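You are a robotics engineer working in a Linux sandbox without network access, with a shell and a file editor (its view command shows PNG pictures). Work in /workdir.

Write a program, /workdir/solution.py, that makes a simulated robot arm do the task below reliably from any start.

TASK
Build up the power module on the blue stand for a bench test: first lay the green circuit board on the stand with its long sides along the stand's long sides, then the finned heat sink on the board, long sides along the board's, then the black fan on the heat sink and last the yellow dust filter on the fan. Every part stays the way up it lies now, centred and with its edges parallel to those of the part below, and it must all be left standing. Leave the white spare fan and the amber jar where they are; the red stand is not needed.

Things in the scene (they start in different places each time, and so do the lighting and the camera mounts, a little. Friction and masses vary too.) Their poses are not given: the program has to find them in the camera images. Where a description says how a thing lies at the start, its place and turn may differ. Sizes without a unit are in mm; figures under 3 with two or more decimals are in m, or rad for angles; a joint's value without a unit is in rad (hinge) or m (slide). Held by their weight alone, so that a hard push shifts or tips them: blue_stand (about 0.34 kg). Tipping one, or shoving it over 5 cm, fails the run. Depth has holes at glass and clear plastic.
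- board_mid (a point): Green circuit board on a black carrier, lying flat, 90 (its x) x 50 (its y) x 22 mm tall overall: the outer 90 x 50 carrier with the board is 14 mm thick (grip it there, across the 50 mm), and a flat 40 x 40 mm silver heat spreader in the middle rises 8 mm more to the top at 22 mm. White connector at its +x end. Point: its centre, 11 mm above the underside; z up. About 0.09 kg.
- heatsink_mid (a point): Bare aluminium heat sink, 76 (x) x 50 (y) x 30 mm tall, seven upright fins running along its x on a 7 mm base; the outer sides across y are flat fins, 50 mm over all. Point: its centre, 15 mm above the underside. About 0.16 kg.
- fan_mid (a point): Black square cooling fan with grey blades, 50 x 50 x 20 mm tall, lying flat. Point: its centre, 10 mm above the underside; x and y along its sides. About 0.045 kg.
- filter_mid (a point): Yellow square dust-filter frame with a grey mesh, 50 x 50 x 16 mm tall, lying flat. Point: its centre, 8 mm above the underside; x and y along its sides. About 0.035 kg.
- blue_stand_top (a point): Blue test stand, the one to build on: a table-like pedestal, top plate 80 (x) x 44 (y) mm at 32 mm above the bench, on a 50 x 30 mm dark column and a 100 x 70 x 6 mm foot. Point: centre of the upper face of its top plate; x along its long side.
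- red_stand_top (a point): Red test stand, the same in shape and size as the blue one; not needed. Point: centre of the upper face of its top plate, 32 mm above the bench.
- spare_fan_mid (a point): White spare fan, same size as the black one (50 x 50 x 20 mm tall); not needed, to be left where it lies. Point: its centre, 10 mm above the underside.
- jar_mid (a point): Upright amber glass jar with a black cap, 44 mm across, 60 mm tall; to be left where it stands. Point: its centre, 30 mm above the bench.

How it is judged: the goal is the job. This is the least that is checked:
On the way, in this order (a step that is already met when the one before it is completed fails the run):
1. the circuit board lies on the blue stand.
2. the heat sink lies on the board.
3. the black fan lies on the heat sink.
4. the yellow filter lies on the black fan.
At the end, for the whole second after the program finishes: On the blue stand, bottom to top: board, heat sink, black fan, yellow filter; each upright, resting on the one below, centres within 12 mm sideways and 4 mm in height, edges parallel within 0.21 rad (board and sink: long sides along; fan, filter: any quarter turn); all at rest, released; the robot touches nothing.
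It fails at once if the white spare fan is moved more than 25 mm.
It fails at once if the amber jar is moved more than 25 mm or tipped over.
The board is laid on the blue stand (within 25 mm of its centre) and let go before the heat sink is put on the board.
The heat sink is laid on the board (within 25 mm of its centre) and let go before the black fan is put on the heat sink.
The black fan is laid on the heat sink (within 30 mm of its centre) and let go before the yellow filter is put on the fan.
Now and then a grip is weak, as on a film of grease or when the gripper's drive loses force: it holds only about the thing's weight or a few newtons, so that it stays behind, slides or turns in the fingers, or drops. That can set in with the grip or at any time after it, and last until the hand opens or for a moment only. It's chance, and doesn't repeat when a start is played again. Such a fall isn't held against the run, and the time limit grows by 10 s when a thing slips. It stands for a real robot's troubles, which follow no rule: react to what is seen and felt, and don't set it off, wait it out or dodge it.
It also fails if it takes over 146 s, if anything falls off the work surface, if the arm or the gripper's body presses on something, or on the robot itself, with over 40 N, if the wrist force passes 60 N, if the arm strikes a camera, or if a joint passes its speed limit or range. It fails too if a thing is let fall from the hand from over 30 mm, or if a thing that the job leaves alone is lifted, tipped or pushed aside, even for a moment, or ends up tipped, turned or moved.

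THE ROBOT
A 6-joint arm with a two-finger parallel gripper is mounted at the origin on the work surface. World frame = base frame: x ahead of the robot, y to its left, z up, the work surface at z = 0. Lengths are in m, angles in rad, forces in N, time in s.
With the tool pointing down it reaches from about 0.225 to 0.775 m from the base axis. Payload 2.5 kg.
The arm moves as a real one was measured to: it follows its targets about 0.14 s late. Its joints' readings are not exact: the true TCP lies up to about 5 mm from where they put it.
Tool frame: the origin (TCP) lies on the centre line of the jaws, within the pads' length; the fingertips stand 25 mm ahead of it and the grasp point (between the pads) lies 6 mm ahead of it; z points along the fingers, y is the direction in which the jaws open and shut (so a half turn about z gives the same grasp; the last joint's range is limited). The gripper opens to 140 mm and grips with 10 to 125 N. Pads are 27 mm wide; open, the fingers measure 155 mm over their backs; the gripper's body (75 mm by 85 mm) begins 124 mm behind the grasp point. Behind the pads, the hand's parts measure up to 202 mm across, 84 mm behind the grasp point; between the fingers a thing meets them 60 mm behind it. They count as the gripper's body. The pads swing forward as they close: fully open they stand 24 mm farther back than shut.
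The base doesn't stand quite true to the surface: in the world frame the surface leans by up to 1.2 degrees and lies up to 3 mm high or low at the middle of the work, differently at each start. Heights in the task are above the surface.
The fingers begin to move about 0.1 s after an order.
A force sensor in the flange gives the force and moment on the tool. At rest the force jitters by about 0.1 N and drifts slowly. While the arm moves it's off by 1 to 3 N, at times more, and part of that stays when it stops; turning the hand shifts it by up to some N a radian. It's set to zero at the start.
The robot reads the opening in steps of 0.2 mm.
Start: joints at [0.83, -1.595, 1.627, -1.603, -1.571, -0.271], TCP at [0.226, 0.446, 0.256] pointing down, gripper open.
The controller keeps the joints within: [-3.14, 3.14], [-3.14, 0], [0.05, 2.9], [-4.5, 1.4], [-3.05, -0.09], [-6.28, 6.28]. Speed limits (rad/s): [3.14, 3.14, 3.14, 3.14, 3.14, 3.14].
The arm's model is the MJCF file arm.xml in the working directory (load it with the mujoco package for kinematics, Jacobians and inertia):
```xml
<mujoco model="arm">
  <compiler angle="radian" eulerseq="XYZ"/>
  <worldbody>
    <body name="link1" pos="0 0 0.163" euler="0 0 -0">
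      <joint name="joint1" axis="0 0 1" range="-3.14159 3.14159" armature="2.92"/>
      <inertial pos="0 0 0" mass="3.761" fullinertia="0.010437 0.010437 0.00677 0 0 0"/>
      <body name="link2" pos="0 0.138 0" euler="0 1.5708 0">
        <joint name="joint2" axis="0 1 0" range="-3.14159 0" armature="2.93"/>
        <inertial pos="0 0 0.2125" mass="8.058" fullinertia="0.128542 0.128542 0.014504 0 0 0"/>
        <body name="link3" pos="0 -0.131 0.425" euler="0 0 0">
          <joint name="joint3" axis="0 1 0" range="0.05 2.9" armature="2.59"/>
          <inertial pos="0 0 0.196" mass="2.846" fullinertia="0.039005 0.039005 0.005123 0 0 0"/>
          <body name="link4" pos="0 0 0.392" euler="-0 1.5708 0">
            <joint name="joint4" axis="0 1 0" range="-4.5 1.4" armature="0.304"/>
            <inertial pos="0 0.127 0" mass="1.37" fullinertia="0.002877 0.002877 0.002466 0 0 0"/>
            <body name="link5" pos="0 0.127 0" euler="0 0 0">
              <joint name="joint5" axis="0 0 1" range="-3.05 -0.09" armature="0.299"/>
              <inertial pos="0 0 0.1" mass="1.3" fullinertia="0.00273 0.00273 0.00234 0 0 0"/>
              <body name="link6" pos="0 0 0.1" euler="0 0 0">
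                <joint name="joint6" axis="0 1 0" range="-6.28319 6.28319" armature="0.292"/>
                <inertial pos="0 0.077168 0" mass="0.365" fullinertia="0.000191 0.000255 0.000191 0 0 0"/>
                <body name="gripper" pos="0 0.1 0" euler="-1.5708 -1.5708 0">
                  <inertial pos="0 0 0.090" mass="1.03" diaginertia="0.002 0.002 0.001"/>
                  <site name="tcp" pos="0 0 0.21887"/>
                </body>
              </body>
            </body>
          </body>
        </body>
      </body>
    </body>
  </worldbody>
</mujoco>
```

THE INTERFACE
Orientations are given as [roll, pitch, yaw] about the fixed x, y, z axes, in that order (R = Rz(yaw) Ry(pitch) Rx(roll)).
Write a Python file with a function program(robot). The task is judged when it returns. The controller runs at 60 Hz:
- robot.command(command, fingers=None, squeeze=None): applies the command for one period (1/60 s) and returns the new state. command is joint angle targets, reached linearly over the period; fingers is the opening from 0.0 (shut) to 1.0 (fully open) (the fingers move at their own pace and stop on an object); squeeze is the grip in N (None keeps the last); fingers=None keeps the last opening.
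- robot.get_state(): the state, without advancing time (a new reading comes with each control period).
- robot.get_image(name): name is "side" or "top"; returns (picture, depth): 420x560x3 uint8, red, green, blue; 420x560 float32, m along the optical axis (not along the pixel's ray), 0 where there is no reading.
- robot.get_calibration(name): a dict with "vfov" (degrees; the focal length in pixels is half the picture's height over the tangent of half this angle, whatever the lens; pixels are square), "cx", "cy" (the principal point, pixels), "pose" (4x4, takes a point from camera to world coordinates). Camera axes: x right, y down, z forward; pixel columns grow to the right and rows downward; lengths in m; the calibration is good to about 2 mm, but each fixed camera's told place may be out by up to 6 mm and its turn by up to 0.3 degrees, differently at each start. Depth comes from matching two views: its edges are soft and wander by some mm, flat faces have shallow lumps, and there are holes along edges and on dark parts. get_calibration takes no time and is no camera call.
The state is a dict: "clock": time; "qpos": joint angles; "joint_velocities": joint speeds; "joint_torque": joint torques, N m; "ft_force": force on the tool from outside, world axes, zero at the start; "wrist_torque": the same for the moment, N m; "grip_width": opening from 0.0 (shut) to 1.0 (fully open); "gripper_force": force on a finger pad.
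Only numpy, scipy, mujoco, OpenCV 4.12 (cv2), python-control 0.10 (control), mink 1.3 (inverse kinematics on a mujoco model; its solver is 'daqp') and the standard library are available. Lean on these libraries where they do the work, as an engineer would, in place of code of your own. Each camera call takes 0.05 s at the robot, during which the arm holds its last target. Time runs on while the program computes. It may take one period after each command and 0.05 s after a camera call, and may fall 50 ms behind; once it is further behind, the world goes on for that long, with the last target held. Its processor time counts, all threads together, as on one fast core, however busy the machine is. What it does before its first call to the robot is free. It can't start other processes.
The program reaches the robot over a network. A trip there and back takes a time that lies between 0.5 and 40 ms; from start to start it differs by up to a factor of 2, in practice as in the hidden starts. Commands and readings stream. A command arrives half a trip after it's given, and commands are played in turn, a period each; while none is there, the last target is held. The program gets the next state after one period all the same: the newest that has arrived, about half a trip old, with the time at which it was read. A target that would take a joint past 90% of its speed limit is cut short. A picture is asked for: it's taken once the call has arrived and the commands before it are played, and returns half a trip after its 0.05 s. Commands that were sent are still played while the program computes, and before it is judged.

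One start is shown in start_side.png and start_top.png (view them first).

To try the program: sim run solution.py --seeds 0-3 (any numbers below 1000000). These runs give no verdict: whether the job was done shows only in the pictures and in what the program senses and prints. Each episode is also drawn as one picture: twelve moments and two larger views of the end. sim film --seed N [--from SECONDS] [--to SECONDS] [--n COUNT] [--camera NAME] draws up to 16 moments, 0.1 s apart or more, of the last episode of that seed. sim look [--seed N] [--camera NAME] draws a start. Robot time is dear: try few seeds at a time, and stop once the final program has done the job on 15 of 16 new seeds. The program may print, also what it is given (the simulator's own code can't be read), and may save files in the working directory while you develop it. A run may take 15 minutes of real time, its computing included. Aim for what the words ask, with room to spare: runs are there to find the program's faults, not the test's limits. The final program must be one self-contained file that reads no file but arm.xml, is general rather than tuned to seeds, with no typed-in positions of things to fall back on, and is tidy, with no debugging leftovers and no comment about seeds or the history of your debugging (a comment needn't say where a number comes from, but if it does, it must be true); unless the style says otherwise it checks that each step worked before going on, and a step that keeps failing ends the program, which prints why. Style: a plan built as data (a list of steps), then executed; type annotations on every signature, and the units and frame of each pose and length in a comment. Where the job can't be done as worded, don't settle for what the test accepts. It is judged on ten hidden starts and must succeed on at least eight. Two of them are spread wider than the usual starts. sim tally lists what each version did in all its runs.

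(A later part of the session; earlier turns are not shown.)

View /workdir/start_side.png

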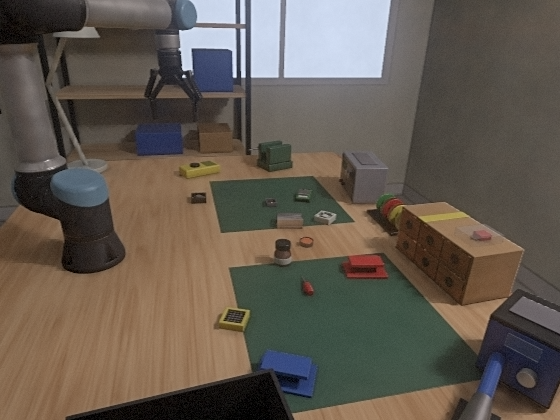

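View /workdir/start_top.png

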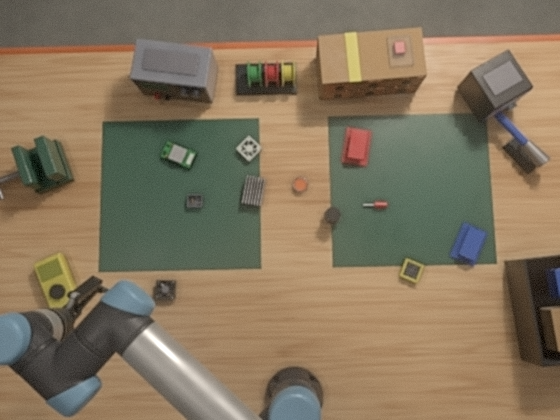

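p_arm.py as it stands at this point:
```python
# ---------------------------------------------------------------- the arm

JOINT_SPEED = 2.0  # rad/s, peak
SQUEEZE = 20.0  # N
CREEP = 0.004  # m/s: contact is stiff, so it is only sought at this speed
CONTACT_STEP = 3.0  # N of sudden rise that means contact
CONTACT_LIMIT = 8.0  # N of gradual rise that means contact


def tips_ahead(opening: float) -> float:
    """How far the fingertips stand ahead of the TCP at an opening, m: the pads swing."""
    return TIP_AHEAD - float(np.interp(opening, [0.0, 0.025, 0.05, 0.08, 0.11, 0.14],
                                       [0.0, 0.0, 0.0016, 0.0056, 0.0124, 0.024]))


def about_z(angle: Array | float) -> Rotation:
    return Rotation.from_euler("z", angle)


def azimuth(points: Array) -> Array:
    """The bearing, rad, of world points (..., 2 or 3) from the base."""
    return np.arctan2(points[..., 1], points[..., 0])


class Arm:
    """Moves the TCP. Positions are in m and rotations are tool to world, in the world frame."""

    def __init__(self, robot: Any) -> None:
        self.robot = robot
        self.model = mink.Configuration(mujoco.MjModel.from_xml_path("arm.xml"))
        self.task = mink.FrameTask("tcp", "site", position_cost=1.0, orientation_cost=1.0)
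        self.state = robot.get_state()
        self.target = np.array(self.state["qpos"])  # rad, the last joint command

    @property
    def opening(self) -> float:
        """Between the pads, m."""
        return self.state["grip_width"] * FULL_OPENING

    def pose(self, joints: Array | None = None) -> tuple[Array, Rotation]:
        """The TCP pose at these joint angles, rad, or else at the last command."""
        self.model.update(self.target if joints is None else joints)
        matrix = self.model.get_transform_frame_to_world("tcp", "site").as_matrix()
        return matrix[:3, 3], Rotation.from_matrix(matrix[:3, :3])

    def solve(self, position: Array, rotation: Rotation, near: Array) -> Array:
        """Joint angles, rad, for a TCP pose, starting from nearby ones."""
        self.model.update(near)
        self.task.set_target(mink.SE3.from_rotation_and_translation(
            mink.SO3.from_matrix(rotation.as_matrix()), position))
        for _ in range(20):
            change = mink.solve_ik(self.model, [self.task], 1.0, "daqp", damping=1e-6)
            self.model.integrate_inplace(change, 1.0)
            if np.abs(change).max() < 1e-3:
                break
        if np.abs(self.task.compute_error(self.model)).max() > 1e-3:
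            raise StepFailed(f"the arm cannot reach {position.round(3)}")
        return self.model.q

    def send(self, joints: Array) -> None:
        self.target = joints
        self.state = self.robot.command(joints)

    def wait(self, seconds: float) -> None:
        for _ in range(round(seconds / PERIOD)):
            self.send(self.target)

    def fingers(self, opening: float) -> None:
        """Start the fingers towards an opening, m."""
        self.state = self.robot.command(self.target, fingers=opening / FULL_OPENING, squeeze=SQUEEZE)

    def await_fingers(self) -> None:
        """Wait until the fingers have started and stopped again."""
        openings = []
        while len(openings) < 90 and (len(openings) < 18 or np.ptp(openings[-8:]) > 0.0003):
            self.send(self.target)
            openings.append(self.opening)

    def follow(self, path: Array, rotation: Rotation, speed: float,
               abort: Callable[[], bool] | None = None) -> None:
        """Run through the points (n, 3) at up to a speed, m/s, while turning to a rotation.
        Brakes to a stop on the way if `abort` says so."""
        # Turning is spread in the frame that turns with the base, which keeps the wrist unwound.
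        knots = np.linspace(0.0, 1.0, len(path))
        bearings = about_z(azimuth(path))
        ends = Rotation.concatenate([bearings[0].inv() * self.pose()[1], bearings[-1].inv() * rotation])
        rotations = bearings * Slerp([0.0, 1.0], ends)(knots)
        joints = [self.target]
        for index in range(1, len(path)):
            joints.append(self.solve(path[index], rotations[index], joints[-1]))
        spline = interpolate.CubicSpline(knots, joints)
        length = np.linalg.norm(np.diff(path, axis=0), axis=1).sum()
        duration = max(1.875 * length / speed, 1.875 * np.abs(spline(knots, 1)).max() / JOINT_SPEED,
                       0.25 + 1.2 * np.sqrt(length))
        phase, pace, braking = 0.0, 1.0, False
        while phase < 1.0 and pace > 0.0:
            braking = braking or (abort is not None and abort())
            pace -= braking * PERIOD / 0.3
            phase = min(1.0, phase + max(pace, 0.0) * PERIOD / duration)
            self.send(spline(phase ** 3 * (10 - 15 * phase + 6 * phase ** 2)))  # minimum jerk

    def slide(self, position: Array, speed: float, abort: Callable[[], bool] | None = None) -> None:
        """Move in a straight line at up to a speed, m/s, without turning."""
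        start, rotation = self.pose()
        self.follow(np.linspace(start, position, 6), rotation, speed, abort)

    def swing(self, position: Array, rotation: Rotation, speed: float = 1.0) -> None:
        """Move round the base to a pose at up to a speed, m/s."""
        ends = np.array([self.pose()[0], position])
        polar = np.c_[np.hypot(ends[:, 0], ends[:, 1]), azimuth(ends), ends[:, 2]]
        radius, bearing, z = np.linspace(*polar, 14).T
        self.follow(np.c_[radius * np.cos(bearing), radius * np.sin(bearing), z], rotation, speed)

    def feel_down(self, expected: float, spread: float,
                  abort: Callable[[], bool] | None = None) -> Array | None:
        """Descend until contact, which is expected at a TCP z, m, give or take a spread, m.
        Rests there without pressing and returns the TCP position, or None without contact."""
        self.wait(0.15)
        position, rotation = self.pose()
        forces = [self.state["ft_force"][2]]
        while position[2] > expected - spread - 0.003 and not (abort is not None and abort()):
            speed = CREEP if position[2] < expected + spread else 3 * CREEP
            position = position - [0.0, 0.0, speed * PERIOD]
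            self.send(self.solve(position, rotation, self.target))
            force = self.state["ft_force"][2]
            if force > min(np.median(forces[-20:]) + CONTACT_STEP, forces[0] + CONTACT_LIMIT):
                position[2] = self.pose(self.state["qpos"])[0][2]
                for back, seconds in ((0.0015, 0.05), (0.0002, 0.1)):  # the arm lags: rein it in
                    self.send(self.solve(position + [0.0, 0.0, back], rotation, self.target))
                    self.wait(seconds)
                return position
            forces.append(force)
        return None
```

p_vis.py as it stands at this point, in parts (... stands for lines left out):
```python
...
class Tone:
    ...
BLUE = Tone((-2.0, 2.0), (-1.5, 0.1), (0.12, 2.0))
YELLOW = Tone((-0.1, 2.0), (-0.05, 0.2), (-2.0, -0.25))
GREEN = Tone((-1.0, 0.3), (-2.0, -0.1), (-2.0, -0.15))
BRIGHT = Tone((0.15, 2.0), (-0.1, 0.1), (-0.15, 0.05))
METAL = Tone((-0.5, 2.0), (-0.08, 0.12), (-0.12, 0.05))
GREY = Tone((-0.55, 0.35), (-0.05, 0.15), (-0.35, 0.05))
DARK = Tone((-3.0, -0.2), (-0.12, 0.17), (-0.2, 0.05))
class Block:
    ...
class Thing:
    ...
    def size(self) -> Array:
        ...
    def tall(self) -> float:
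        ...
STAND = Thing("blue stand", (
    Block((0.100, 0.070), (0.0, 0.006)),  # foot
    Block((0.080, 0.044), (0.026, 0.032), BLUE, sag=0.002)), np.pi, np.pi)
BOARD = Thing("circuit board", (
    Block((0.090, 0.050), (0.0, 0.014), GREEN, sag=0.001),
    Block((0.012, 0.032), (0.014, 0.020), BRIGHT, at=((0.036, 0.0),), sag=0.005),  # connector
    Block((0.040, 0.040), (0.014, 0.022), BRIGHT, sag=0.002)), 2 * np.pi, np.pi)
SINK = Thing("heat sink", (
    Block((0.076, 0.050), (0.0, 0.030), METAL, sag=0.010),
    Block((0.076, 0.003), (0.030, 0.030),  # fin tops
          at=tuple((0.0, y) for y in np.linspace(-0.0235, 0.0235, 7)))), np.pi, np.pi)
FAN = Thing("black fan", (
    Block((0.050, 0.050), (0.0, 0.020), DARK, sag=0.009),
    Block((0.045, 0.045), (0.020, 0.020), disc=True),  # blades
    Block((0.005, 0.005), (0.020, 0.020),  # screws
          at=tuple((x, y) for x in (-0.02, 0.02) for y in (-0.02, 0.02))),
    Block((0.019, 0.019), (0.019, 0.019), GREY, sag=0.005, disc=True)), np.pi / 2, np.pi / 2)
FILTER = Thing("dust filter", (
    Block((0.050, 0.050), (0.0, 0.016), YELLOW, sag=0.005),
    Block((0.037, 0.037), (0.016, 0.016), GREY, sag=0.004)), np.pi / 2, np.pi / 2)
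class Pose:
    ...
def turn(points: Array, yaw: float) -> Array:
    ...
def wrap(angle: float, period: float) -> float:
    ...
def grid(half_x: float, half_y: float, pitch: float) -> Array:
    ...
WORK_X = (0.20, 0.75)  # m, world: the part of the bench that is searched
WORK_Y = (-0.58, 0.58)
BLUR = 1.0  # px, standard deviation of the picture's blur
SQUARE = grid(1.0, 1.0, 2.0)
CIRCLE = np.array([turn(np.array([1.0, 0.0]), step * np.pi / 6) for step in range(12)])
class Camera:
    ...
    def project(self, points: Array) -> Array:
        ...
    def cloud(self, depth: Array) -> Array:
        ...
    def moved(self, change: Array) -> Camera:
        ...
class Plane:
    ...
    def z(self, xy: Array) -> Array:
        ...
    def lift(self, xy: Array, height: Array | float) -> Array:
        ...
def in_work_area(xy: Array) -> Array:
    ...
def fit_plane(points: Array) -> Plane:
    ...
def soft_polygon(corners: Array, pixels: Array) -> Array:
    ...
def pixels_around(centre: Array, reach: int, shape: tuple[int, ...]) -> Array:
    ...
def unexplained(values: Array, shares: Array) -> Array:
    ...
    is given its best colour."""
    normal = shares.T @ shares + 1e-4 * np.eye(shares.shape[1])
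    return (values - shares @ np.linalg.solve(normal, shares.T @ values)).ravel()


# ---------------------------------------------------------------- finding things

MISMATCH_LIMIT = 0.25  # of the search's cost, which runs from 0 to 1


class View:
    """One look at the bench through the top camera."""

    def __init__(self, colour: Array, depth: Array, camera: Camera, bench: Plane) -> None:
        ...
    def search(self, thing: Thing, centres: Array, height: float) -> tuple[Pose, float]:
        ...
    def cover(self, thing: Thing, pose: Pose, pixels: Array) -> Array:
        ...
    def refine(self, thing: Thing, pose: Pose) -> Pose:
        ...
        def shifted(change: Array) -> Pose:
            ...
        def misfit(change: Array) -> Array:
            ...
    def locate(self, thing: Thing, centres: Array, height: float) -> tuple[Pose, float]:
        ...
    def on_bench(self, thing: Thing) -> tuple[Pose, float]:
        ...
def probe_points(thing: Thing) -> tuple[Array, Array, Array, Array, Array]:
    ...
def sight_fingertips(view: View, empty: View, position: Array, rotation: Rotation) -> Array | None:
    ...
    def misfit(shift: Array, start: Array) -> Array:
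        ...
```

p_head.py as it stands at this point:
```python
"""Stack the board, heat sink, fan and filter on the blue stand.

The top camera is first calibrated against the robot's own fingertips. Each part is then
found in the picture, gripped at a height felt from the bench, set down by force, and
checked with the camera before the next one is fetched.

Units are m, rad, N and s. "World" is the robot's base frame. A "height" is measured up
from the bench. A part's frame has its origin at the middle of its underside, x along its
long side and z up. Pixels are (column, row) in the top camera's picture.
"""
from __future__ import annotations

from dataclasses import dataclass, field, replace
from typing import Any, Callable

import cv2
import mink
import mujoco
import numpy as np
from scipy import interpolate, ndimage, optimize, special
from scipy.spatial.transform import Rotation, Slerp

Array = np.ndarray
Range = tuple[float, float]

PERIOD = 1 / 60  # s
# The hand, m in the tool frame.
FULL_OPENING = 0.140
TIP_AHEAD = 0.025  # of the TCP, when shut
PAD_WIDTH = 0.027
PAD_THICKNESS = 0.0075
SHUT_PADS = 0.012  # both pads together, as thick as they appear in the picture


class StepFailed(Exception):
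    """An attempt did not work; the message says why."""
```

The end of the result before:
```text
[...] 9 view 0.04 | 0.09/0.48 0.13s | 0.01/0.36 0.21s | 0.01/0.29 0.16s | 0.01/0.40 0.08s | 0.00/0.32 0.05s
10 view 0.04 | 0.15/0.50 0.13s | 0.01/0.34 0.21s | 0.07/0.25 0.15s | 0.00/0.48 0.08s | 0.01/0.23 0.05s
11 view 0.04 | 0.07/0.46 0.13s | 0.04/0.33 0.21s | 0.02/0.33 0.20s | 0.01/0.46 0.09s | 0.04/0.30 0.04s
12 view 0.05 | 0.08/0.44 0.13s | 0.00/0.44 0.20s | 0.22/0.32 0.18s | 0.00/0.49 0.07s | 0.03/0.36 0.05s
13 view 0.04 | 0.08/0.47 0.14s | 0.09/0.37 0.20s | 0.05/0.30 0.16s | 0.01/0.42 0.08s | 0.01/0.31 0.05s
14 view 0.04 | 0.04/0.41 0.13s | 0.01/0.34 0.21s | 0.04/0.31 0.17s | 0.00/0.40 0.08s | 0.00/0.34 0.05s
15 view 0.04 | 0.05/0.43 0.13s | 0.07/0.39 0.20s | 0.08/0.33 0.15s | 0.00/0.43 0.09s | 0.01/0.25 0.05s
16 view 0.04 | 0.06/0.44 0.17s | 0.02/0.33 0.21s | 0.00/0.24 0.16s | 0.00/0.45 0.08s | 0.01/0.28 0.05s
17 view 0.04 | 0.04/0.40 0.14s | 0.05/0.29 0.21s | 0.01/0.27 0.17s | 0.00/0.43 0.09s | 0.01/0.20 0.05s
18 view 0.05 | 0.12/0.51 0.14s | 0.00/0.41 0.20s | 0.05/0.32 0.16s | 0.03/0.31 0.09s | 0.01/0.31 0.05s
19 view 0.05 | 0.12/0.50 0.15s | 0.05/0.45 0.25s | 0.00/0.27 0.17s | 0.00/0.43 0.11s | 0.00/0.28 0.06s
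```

```bash
cd /workdir; sed -i 's/^SQUEEZE = 20.0  # N/SQUEEZE = 15.0  # N: ample for these parts, and they slide before a push gets hard/' p_arm.py
cat > p_job.py <<'E'
# ---------------------------------------------------------------- planning round obstacles

@dataclass(frozen=True)
class Grasp:
    """How the hand holds a part."""
    yaw: float  # the tool's x axis in the part's frame, rad
    shift: float  # the TCP from the part's centre along the tool's x axis, m
    span: float  # the part's width between the pads, m
    opening: float  # between the pads on the way in, m

    def xy(self, part: Pose) -> Array:
        """Where the TCP is, m, world, when the part has this pose."""
        return part.xy + turn(np.array([self.shift, 0.0]), part.yaw + self.yaw)


def obstacles(view: View, part: Thing | None = None, pose: Pose | None = None) -> Array:
    """Points (n, 3) on what stands on the bench, but for one part: world xy and height, m."""
    raised = (view.height > 0.007) & (view.height < 0.2) & (view.xy[..., 0] > 0.12)
    points = np.c_[view.xy[raised], view.height[raised]]
    if part is None:
        return points
    over_part = np.all(np.abs(turn(points[:, :2] - pose.xy, -pose.yaw)) < part.size / 2 + 0.008, 1)
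    return points[~over_part | (points[:, 2] > pose.height + part.tall + 0.01)]


def hand_clearance(points: Array, xy: Array, yaw: float, opening: float, tips: float) -> float:
    """The sideways gap, m, between obstacle points and the downward hand at world xy, m, and
    yaw, rad, with its fingertips at a height, m. Negative if they overlap."""
    along, across = np.abs(turn(points[:, :2] - xy, -yaw)).T
    gap = 0.1
    # Tiers of the hand, m: bottom above the fingertips, half depth, reach beyond a pad's face.
    for bottom, half_depth, reach in ((0.0, PAD_WIDTH / 2, PAD_THICKNESS), (0.025, 0.016, 0.016),
                                      (0.050, 0.020, 0.032), (0.075, 0.020, 0.055),
                                      (0.130, 0.045, 0.055)):
        gaps = np.maximum(along - half_depth, across - opening / 2 - reach)
        gap = np.min(gaps[points[:, 2] > tips + bottom], initial=gap)
    return float(gap)


def choose_grasp(part: Thing, pose: Pose, points: Array) -> tuple[Grasp, float]:
    """The best grasp among the obstacle points, and its clearance, m. A centred one across
    the part's width is preferred unless something stands in its way."""
    points = points[np.linalg.norm(points[:, :2] - pose.xy, axis=1) < 0.2]
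    options = []
    for yaw, span in ((0.0, part.size[1]), (np.pi / 2, part.size[0])):
        for shift in (0.0, -0.008, 0.008, -0.016, 0.016):
            for play in (0.022, 0.012):
                grasp = Grasp(yaw, shift, span, span + play)
                gap = hand_clearance(points, grasp.xy(pose), pose.yaw + yaw, grasp.opening,
                                     pose.height + TIP_CLEARANCE)
                worth = (min(gap, 0.008) + 0.01 * gap + 0.2 * play - 0.4 * abs(shift)
                         - 0.2 * (span - part.size[1]))
                options.append((worth, grasp, gap))
    return max(options, key=lambda option: option[0])[1:]


def carry_route(part: Thing, start: Pose, goal: Pose, points: Array) -> tuple[Array, Array]:
    """World xy (n, 2) and underside heights (n), m, along which to carry a part. The route
    stays low and bends round other things, so that a dropped part lands flat on bare bench."""
    cell, corner = 0.005, np.array([0.0, -0.8])
    relief = np.zeros((200, 320), np.float32)
    cells = np.clip((points[:, :2] - corner) / cell, 0, np.array(relief.shape) - 1).astype(int)
    np.maximum.at(relief, tuple(cells.T), points[:, 2])

    def grown(radius: float) -> Array:
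        return cv2.dilate(relief, cv2.getStructuringElement(
            cv2.MORPH_ELLIPSE, (2 * round(radius / cell) + 1,) * 2))

    def sample(layer: Array, route: Array) -> Array:
        return ndimage.map_coordinates(layer, ((route - corner) / cell).T, order=0)

    def cost(route: Array) -> float:
        steps = np.linalg.norm(np.gradient(route, axis=0), axis=1)
        radii = np.linalg.norm(route, axis=1)
        out_of_reach = np.maximum(0.29 - radii, 0.0) + np.maximum(radii - 0.74, 0.0)
        below = sample(floor, route)
        return float(steps @ (1 + 3 * (below > 0) + 150 * below + 5000 * out_of_reach))

    # The part and the pads pass over what is near; the wide knuckles ride 75 mm higher.
    floor = np.maximum(grown(0.065), grown(0.11) - 0.075)
    chord = goal.xy - start.xy
    phase = np.linspace(0.0, 1.0, 6 + round(np.linalg.norm(chord) / 0.015))[:, None]
    bends = [first * np.sin(np.pi * phase) + second * np.sin(2 * np.pi * phase)
             for first in np.linspace(-0.4, 0.4, 17) for second in np.linspace(-0.15, 0.15, 7)]
    route = min((start.xy + phase * chord + bend * turn(chord, np.pi / 2) for bend in bends), key=cost)
    # There is room for the part to slide to the very tips of the fingers.
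    heights = sample(floor, route) + part.tall + 0.008
    over_goal = np.linalg.norm(route - goal.xy, axis=1) < 0.1
    heights[over_goal] = np.maximum(heights[over_goal], goal.height + part.tall + 0.004)
    heights[0] = max(heights[0], start.height + part.tall + 0.008)
    return route, ndimage.uniform_filter1d(ndimage.maximum_filter1d(heights, 7), 7)


# ---------------------------------------------------------------- the job

DOWN = Rotation.from_euler("x", np.pi)  # the tool pointing down at zero yaw
PARK = np.array([0.03, 0.42, 0.25])  # TCP, m, world: out of the top camera's way
TRAVEL_Z = 0.20  # TCP, m, world: the empty hand clears the finished stack
SHOW_SPOTS = np.array([[0.38, 0.40], [0.60, 0.13], [0.60, -0.13], [0.38, -0.40]])  # m, world
SHOW_Z = 0.14  # TCP, m, world, while the fingertips are shown to the camera
SHOW_LEAN = 0.7  # rad from the vertical, so that the hand does not hide them
BENCH_MIDDLE = np.array([0.5, 0.0])  # m, world
TIP_CLEARANCE = 0.0025  # m from the gripping fingertips down to the part's underside
SEATED_OFFSET = 0.005  # m from the stand's axis
SEATED_YAW = 0.09  # rad from the stand's edges


class SupportMoved(StepFailed):
    """What an earlier step had settled is no longer in place."""


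class Job:
    """What is known of the scene, and the actions that the plan is made of."""

    def __init__(self, robot: Any) -> None:
        self.robot, self.arm = robot, Arm(robot)
        told = robot.get_calibration("top")
        rows = robot.get_image("top")[1].shape[0]
        self.camera = Camera(rows / 2 / np.tan(np.radians(told["vfov"]) / 2),
                             np.array([told["cx"], told["cy"]]),
                             np.array(told["pose"])[:3, :3], np.array(told["pose"])[:3, 3])
        self.bench = Plane(np.zeros(2), 0.0)
        self.seen_slope = np.zeros(2)  # of the bench, by the depth camera
        self.touches: list[Array] = []  # points felt on the bench, m, world
        self.pictures: tuple[Array, Array] | None = None  # of the bench, until a part is moved
        self.stand: Pose | None = None

    # -- sensing

    def photograph(self, count: int) -> tuple[Array, Array]:
        """Colour and depth, m, averaged over several pictures once the arm is still."""
        self.arm.wait(0.45)
        colours, depths = map(np.array, zip(*(self.robot.get_image("top") for _ in range(count))))
        return (colours.mean(0, dtype=np.float32),
                depths.sum(0) / np.maximum(np.count_nonzero(depths, axis=0), 1))

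    def look(self) -> View:
        """The bench as it is now, seen with the arm out of the way."""
        if self.pictures is None:
            self.travel(PARK, about_z(azimuth(PARK)) * DOWN)
            self.pictures = self.photograph(4)
        return View(*self.pictures, self.camera, self.bench)

    def fit_bench(self) -> None:
        """Reconcile the slope that was seen with the points that were felt."""
        touches = np.reshape(self.touches, (-1, 3))
        terms = np.vstack([np.eye(3) / [0.004, 0.004, 0.003],
                           np.c_[touches[:, :2] - BENCH_MIDDLE, np.ones(len(touches))] / 0.0005])
        values = np.r_[self.seen_slope / 0.004, 0.0, touches[:, 2] / 0.0005]
        fit = np.linalg.lstsq(terms, values, rcond=None)[0]
        self.bench = Plane(fit[:2], fit[2] - fit[:2] @ BENCH_MIDDLE)

    def find(self, view: View, part: Thing, height: float) -> Pose | None:
        """The part's pose on the stack, where its underside is at this height, m, or else on
        the bench. None if it is not seen."""
        if height > 0.0:
            pose, cost = view.locate(part, self.stand.xy + grid(0.04, 0.04, 0.005), height)
            if cost < MISMATCH_LIMIT:
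                return pose
        pose, cost = view.on_bench(part)
        return pose if cost < MISMATCH_LIMIT else None

    def fault(self, part: Thing, pose: Pose, height: float) -> str | None:
        """What is wrong with a part whose underside belongs at this height, m, on the stand's
        axis. None if it is in place."""
        offset = np.linalg.norm(pose.xy - self.stand.xy)
        twist = abs(wrap(pose.yaw - self.stand.yaw, part.fit_period))
        if pose.height != height:
            return f"the {part.name} is not on the stack"
        if offset > SEATED_OFFSET or twist > SEATED_YAW:
            return f"the {part.name} is {offset * 1000:.1f} mm and {twist:.2f} rad out of place"
        return None

    def hand_is_empty(self) -> bool:
        return self.arm.opening < 0.012

    # -- moving

    def upright(self, xy: Array, yaw: float) -> Rotation:
        """The tool square to the bench with its x axis along a yaw, rad, or half a turn on,
        whichever turns the wrist less at world xy, m."""
        lean = Rotation.from_rotvec([self.bench.slope[1], -self.bench.slope[0], 0.0])
        return lean * about_z(azimuth(xy) + wrap(yaw - azimuth(xy), np.pi)) * DOWN

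    def tcp_at(self, xy: Array, tips: float, opening: float) -> Array:
        """The TCP, m, world, that puts the fingertips over world xy at a height, m."""
        return self.bench.lift(xy - self.bench.slope * tips_ahead(opening), tips + tips_ahead(opening))

    def travel(self, position: Array, rotation: Rotation) -> None:
        """Rise clear of everything, then take the empty hand to a pose, m, world."""
        here = self.arm.pose()[0]
        if here[2] < TRAVEL_Z - 0.01:
            self.arm.slide(np.r_[here[:2], TRAVEL_Z], 0.5)
        self.arm.swing(position, rotation)

    def touch_bench(self, xy: Array, opening: float, start: float) -> None:
        """Lower the fingertips onto the bench at world xy, m, by feel from a height, m."""
        spread = 0.006 if self.touches else 0.011
        self.arm.slide(self.tcp_at(xy, max(start, spread), opening), 0.3)
        contact = self.arm.feel_down(self.tcp_at(xy, 0.0, opening)[2], spread, spread + 0.003)
        if contact is None:
            raise StepFailed("the bench was not felt where it should be")
        felt = contact[2] - tips_ahead(opening)
        if felt > self.bench.z(xy) + spread:
            raise StepFailed("the fingertips met something above the bench")
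        self.touches.append(np.r_[xy, felt])
        self.fit_bench()

    def pick(self, part: Thing, pose: Pose, points: Array) -> Grasp:
        """Close the hand on a part that lies among the obstacle points."""
        grasp, gap = choose_grasp(part, pose, points)
        xy = grasp.xy(pose)
        self.pictures = None
        self.arm.fingers(grasp.opening)
        self.travel(np.r_[xy, TRAVEL_Z], self.upright(xy, pose.yaw + grasp.yaw))
        grip = self.tcp_at(xy, pose.height + TIP_CLEARANCE, grasp.span)
        if pose.height == 0.0:
            self.touch_bench(xy, grasp.opening, 0.0 if gap > 0.003 else part.tall + 0.01)
            grip[2] = self.touches[-1][2] + TIP_CLEARANCE + tips_ahead(grasp.span)
        else:
            self.arm.slide(grip + [0.0, 0.0, part.tall + 0.003], 0.3)
            if self.arm.feel_down(grip[2], 0.0, 0.0) is not None:
                raise StepFailed(f"the fingertips met something on the way to the {part.name}")
        self.arm.slide(grip, 0.1)
        self.arm.fingers(0.0)
        self.arm.await_fingers()
        if abs(self.arm.opening - grasp.span) > 0.005:
            found = self.arm.opening
            self.let_go(max(grasp.opening, found + 0.008))
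            raise StepFailed(f"the hand closed to {found * 1000:.0f} mm on the {part.name}")
        return grasp

    def place(self, part: Thing, grasp: Grasp, start: Pose, height: float, points: Array) -> None:
        """Carry the held part to the stand's axis and set its underside down at a height, m."""
        # Of the yaws that fit the stack, take the one that turns the wrist least.
        swept = azimuth(self.stand.xy) - azimuth(start.xy)
        twist = swept + wrap(self.stand.yaw - start.yaw - swept, part.fit_period)
        goal = Pose(self.stand.xy, start.yaw + twist, height)
        normal = np.r_[-self.bench.slope, 1.0]
        rotation = Rotation.from_rotvec(twist * normal) * self.arm.pose()[1]
        route, heights = carry_route(part, start, goal, points)
        route = route + np.linspace(grasp.xy(start) - start.xy, grasp.xy(goal) - goal.xy, len(route))
        path = self.tcp_at(route, heights + TIP_CLEARANCE, grasp.span)
        seat = self.tcp_at(grasp.xy(goal), height + TIP_CLEARANCE, grasp.span)
        slack = part.tall - TIP_CLEARANCE  # how far the part can have slid down the pads
        for move in (lambda: self.arm.slide(path[0], 0.2, self.hand_is_empty),
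                     lambda: self.arm.follow(path, rotation, 0.4, self.hand_is_empty),
                     lambda: self.arm.slide(seat + [0.0, 0.0, slack + 0.002], 0.1, self.hand_is_empty),
                     lambda: self.arm.feel_down(seat[2], 0.003, 0.004, self.hand_is_empty)):
            move()
            if self.hand_is_empty():
                raise StepFailed(f"the {part.name} slipped out of the hand")
        self.let_go(grasp.opening)

    def let_go(self, opening: float) -> None:
        """Open the hand to an opening, m."""
        self.arm.fingers(opening)
        self.arm.await_fingers()

    # -- the plan's actions

    def calibrate(self) -> None:
        """Correct the camera's pose so that it sees the fingertips where the joints put them."""
        self.arm.fingers(0.0)
        empty = self.look()
        backdrop = ndimage.minimum_filter(empty.features[..., 1] - 20 * empty.height.clip(0.005), 21)
        tips, pixels = [], []
        for spot in SHOW_SPOTS:
            # Show them against the brightest bare bench near the spot.
            spots = Plane(np.zeros(2), SHOW_Z).lift(spot + grid(0.04, 0.04, 0.02), 0.0)
            behind = self.camera.project(spots).astype(int)
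            position = spots[backdrop[behind[:, 1], behind[:, 0]].argmax()]
            along = about_z(azimuth(position)).apply([np.sin(SHOW_LEAN), 0.0, -np.cos(SHOW_LEAN)])
            across = np.cross(along, self.camera.position - position)  # the pads are seen edge on
            across /= np.linalg.norm(across)
            self.arm.swing(position - 0.02 * along * [1, 1, 0],
                           Rotation.from_matrix(np.c_[np.cross(across, along), across, along]))
            view = replace_colour = View(*self.photograph(2), self.camera, self.bench)
            position, rotation = self.arm.pose(self.arm.state["qpos"])
            shift = sight_fingertips(view, empty, position, rotation)
            if shift is not None:
                tips.append(position + rotation.apply([0.0, 0.0, TIP_AHEAD]))
                pixels.append(self.camera.project(tips[-1]) + shift)
        if len(tips) < 3:
            raise StepFailed("the camera did not see the fingertips clearly")
        spread = np.array([0.005] * 3 + [0.003] * 3)  # m and rad: how far the told pose may be out

        def misses(change: Array) -> Array:
            return self.camera.moved(change * spread).project(np.array(tips)) - pixels

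        fit = optimize.least_squares(lambda change: np.r_[misses(change).ravel() / 0.3, change],
                                     np.zeros(6), loss="soft_l1", f_scale=2.0)
        if np.sum(np.linalg.norm(misses(fit.x), axis=1) < 1.0) < 3:
            raise StepFailed("the sightings of the fingertips disagree")
        self.camera = self.camera.moved(fit.x * spread)
        self.seen_slope = self.look().seen_bench.slope
        self.fit_bench()

    def survey_stand(self) -> None:
        """Find the stand, and feel the bench beside it so that its height is known."""
        view = self.look()
        stand = self.find(view, STAND, 0.0)
        if stand is None:
            raise StepFailed(f"the {STAND.name} is not seen")
        if not self.touches:
            points = obstacles(view)
            spots = [xy for xy in np.vstack([stand.xy + ring * CIRCLE for ring in (0.09, 0.13)])
                     if 0.3 < np.linalg.norm(xy) < 0.68]
            xy = max(spots, key=lambda xy: min(0.03, hand_clearance(points, xy, azimuth(xy), 0.0, 0.0)))
            self.arm.fingers(0.0)
            self.travel(np.r_[xy, TRAVEL_Z], self.upright(xy, azimuth(xy)))
            self.touch_bench(xy, 0.0, 0.0)
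            self.arm.slide(self.tcp_at(xy, 0.0, 0.0) + [0.0, 0.0, TRAVEL_Z], 0.5)
        self.stand = self.look().refine(STAND, stand)

    def lay(self, part: Thing, support: Thing, height: float) -> None:
        """Lay a part on its support, whose top is at this height, m, and check that it lies there."""
        view = self.look()
        pose = self.find(view, part, height)
        if pose is None or pose.height != height:
            below = self.find(view, support, height - support.tall)
            if below is not None and (fault := self.fault(support, below, height - support.tall)):
                raise SupportMoved(fault)
        if pose is None:
            raise StepFailed(f"the {part.name} is not seen lying flat")
        if self.fault(part, pose, height) is None:
            return
        points = obstacles(view, part, pose)
        self.place(part, self.pick(part, pose, points), pose, height, points)
        pose = self.find(self.look(), part, height)
        if pose is None:
            raise StepFailed(f"the {part.name} is not seen after it was let go")
        if fault := self.fault(part, pose, height):
            raise StepFailed(fault)


# ---------------------------------------------------------------- the plan

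@dataclass(frozen=True)
class Step:
    title: str
    action: Callable[..., None]  # a method of Job; raises StepFailed unless its check passes
    arguments: tuple[Any, ...] = ()


TRIES = 5  # failures of one step that end the program


def build_plan() -> list[Step]:
    plan = [Step("calibrate the camera", Job.calibrate), Step("survey the stand", Job.survey_stand)]
    layers = (STAND, BOARD, SINK, FAN, FILTER)
    height = 0.0  # m above the bench
    for support, part in zip(layers, layers[1:]):
        height += support.tall
        plan.append(Step(f"lay the {part.name} on the {support.name}", Job.lay, (part, support, height)))
    return plan


def program(robot: Any) -> None:
    plan, job = build_plan(), Job(robot)
    failures = [0] * len(plan)
    index = 0
    while index < len(plan):
        step = plan[index]
        try:
            step.action(job, *step.arguments)
        except StepFailed as why:
            print(f"{job.arm.state['clock']:5.1f} s  could not {step.title}: {why}")
            failures[index] += 1
            if failures[index] == TRIES:
                print(f"Giving up: failed {TRIES} times to {step.title}.")
                return
            index -= isinstance(why, SupportMoved)
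        else:
            print(f"{job.arm.state['clock']:5.1f} s  done: {step.title}")
            index += 1
E
python - <<'E'
s=open('p_job.py').read().replace("view = replace_colour = View","view = View"); open('p_job.py','w').write(s)
s=open('p_arm.py').read()
s=s.replace('''    def feel_down(self, expected: float, spread: float,
                  abort: Callable[[], bool] | None = None) -> Array | None:
        """Descend until contact, which is expected at a TCP z, m, give or take a spread, m.
        Rests there without pressing and returns the TCP position, or None without contact."""''','''    def feel_down(self, expected: float, above: float, below: float,
                  abort: Callable[[], bool] | None = None) -> Array | None:
        """Descend until contact, which is expected at a TCP z, m, or within margins above and
        below it, m. Rests there without pressing and gives the TCP position; None without contact."""''')
s=s.replace("expected - spread - 0.003 and","expected - below and").replace("position[2] < expected + spread else","position[2] < expected + above else")
open('p_arm.py','w').write(s)
s=open('p_vis.py').read().replace("MISMATCH_LIMIT = 0.25","MISMATCH_LIMIT = 0.22"); open('p_vis.py','w').write(s)
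s=open('p_head.py').read().replace("dataclass, field, replace","dataclass, replace"); open('p_head.py','w').write(s)
E
cat > hooks.py <<'E'

# ======== development hooks
import pickle,time
_program=program
REC=dict(log=[],looks=[],events=[])
class Rec:
    def __init__(s,r): s.r=r
    def __getattr__(s,n): return getattr(s.r,n)
    def command(s,q,**k):
        st=s.r.command(q,**k); REC['log'].append(np.r_[st['clock'],q,st['qpos'],st['ft_force'],st['wrist_torque'],st['grip_width']*140,st['gripper_force']]); return st
def now(): return REC['log'][-1][0] if REC['log'] else 0
def ev(m): REC['events'].append((now(),m)); print(f'      [{now():.1f}] {m}')
_loc=View.locate
def loc(s,th,c,h):
    p,cost=_loc(s,th,c,h); J=REC.get('job')
    if cost<.45:
        x=''
        if J.stand is not None and h>0: x=f' REL {(turn(p.xy-J.stand.xy,-J.stand.yaw)*1e3).round(1)} {np.degrees(wrap(p.yaw-J.stand.yaw,th.fit_period)):.1f}deg'
        ev(f'see {th.name} h={h:.3f} {p.xy.round(3)} c={cost:.2f}{x}')
    return p,cost
View.locate=loc
_fd=Arm.feel_down
def fd(s,e,a,b,ab=None):
    n=len(REC['log']); r=_fd(s,e,a,b,ab); L=np.array(REC['log'][n:])
    ev(f'feel {None if r is None else round((r[2]-e)*1e3,1)} peak {L[:,15].max()-L[5,15]:.0f}N w={s.opening*1e3:.1f} gf={s.state["gripper_force"]:.1f}'); return r
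Arm.feel_down=fd
_ph=Job.photograph
def ph(s,n):
    REC['job']=s; r=_ph(s,n)
    if n>2: REC['looks'].append(dict(t=now(),colour=r[0].astype(np.float16),depth=r[1].astype(np.float32)))
    return r
Job.photograph=ph
_cg=choose_grasp
def choose_grasp(*a):
    g,gap=_cg(*a)
    if gap<.015 or g.shift or g.span>.051: ev(f'grasp {g} gap {gap*1e3:.0f}')
    return g,gap
_sf=sight_fingertips
def sight_fingertips(*a):
    r=_sf(*a)
    if r is None: ev('no sighting')
    return r
def program(robot):
    try: _program(Rec(robot))
    finally:
        J=REC.pop('job'); REC['cam']=vars(J.camera); REC['bench']=vars(J.bench); REC['stand']=J.stand and vars(J.stand); REC['log']=np.array(REC['log'])
        f=f'/workdir/data/run_{time.time_ns()%10**13//10**6}.pkl'; pickle.dump(REC,open(f,'wb')); print(f)
E
cat > build.sh <<'E'
cat p_head.py p_vis.py p_arm.py p_job.py > solution.py; cat solution.py hooks.py > dev.py
E
sh build.sh; time sim run dev.py --seeds 0-1
```

```text
seed 0: ran (24.37 s, 0.87 s of it while the program computed)
  peaks (forces smoothed over 0.04 s; joint_speed as a share of its limit): {'wrist_N': 50.32, 'joint_speed': 0.53}
  printed:
      8.2 s  done: calibrate the camera
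          [8.2] see blue stand h=0.000 [0.625 0.199] c=0.04
          [12.1] feel 14.0 peak 6N w=-0.0 gf=8.4
     12.1 s  could not survey the stand: the fingertips met something above the bench
          [12.1] see blue stand h=0.000 [0.625 0.199] c=0.04
          [14.9] feel 14.2 peak 5N w=-0.0 gf=7.8
     14.9 s  could not survey the stand: the fingertips met something above the bench
          [14.9] see blue stand h=0.000 [0.625 0.199] c=0.04
          [17.6] feel 14.2 peak 4N w=-0.0 gf=7.8
     17.6 s  could not survey the stand: the fingertips met something above the bench
          [17.6] see blue stand h=0.000 [0.625 0.199] c=0.04
          [20.4] feel 14.2 peak 5N w=-0.0 gf=7.9
     20.4 s  could not survey the stand: the fingertips met something above the bench
          [20.4] see blue stand h=0.000 [0.625 0.199] c=0.04
          [23.1] feel 14.2 peak 4N w=-0.0 gf=8.1
     23.1 s  could not survey the stand: the fingertips met something above the bench
    Giving up: failed 5 times to survey the stand.
    /workdir/data/run_8462289.pkl
seed 1: ran (81.38 s, 1.79 s of it while the program computed)
  peaks (forces smoothed over 0.04 s; joint_speed as a share of its limit): {'wrist_N': 5.12, 'joint_speed': 0.62}
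  printed:
      8.4 s  done: calibrate the camera
          [8.4] see blue stand h=0.000 [ 0.425 -0.336] c=0.06
          [14.9] feel -0.8 peak 5N w=0.0 gf=0.0
     15.7 s  done: survey the stand
          [15.7] see circuit board h=0.000 [0.45  0.253] c=0.00
          [15.7] see blue stand h=0.000 [ 0.425 -0.337] c=0.06
          [20.9] feel -1.7 peak 8N w=72.0 gf=0.0
          [28.3] feel -0.0 peak 5N w=49.0 gf=16.3
          [32.5] see circuit board h=0.032 [ 0.427 -0.336] c=0.12 REL [-2.2 -0.8] 0.7deg
     32.5 s  done: lay the circuit board on the blue stand
          [32.5] see heat sink h=0.000 [0.639 0.177] c=0.08
          [32.5] see circuit board h=0.032 [ 0.427 -0.336] c=0.12 REL [-2.2 -0.8] 0.7deg
          [32.5] grasp Grasp(yaw=1.5707963267948966, shift=0.008, span=np.float64(0.076), opening=np.float64(0.098)) gap 2
          [40.2] feel 0.1 peak 5N w=97.9 gf=0.0
          [48.2] feel -0.2 peak 6N w=75.3 gf=16.7
          [51.7] see heat sink h=0.054 [ 0.428 -0.339] c=0.12 REL [-3.4  1.2] 0.3deg
     51.7 s  done: lay the heat sink on the circuit board
          [51.7] see black fan h=0.000 [ 0.544 -0.134] c=0.01
          [51.7] see heat sink h=0.054 [ 0.428 -0.339] c=0.12 REL [-3.4  1.2] 0.3deg
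          [57.0] feel -0.2 peak 7N w=72.0 gf=0.0
          [62.5] feel -0.2 peak 5N w=49.4 gf=15.6
          [65.9] see black fan h=0.084 [ 0.427 -0.335] c=0.11 REL [-2.4 -2. ] -0.3deg
     65.9 s  done: lay the black fan on the heat sink
          [65.9] see dust filter h=0.000 [ 0.5   -0.025] c=0.04
          [65.9] see black fan h=0.084 [ 0.427 -0.335] c=0.11 REL [-2.4 -2. ] -0.3deg
          [70.9] feel -0.3 peak 8N w=72.0 gf=0.0
          [76.5] feel -0.3 peak 5N w=49.2 gf=15.5
          [79.9] see dust filter h=0.104 [ 0.425 -0.336] c=0.17 REL [-0.1 -0.5] 0.3deg
     79.9 s  done: lay the dust filter on the black fan
    /workdir/data/run_8508756.pkl
seed 0 drawn, picture: /workdir/pics/film_26_0.png
seed 1 drawn, picture: /workdir/pics/film_26_1.png
2 run

real	1m10.159s
user	0m0.027s
sys	0m0.005s
```

View /workdir/pics/film_26_0.png

View /workdir/pics/film_26_1.png

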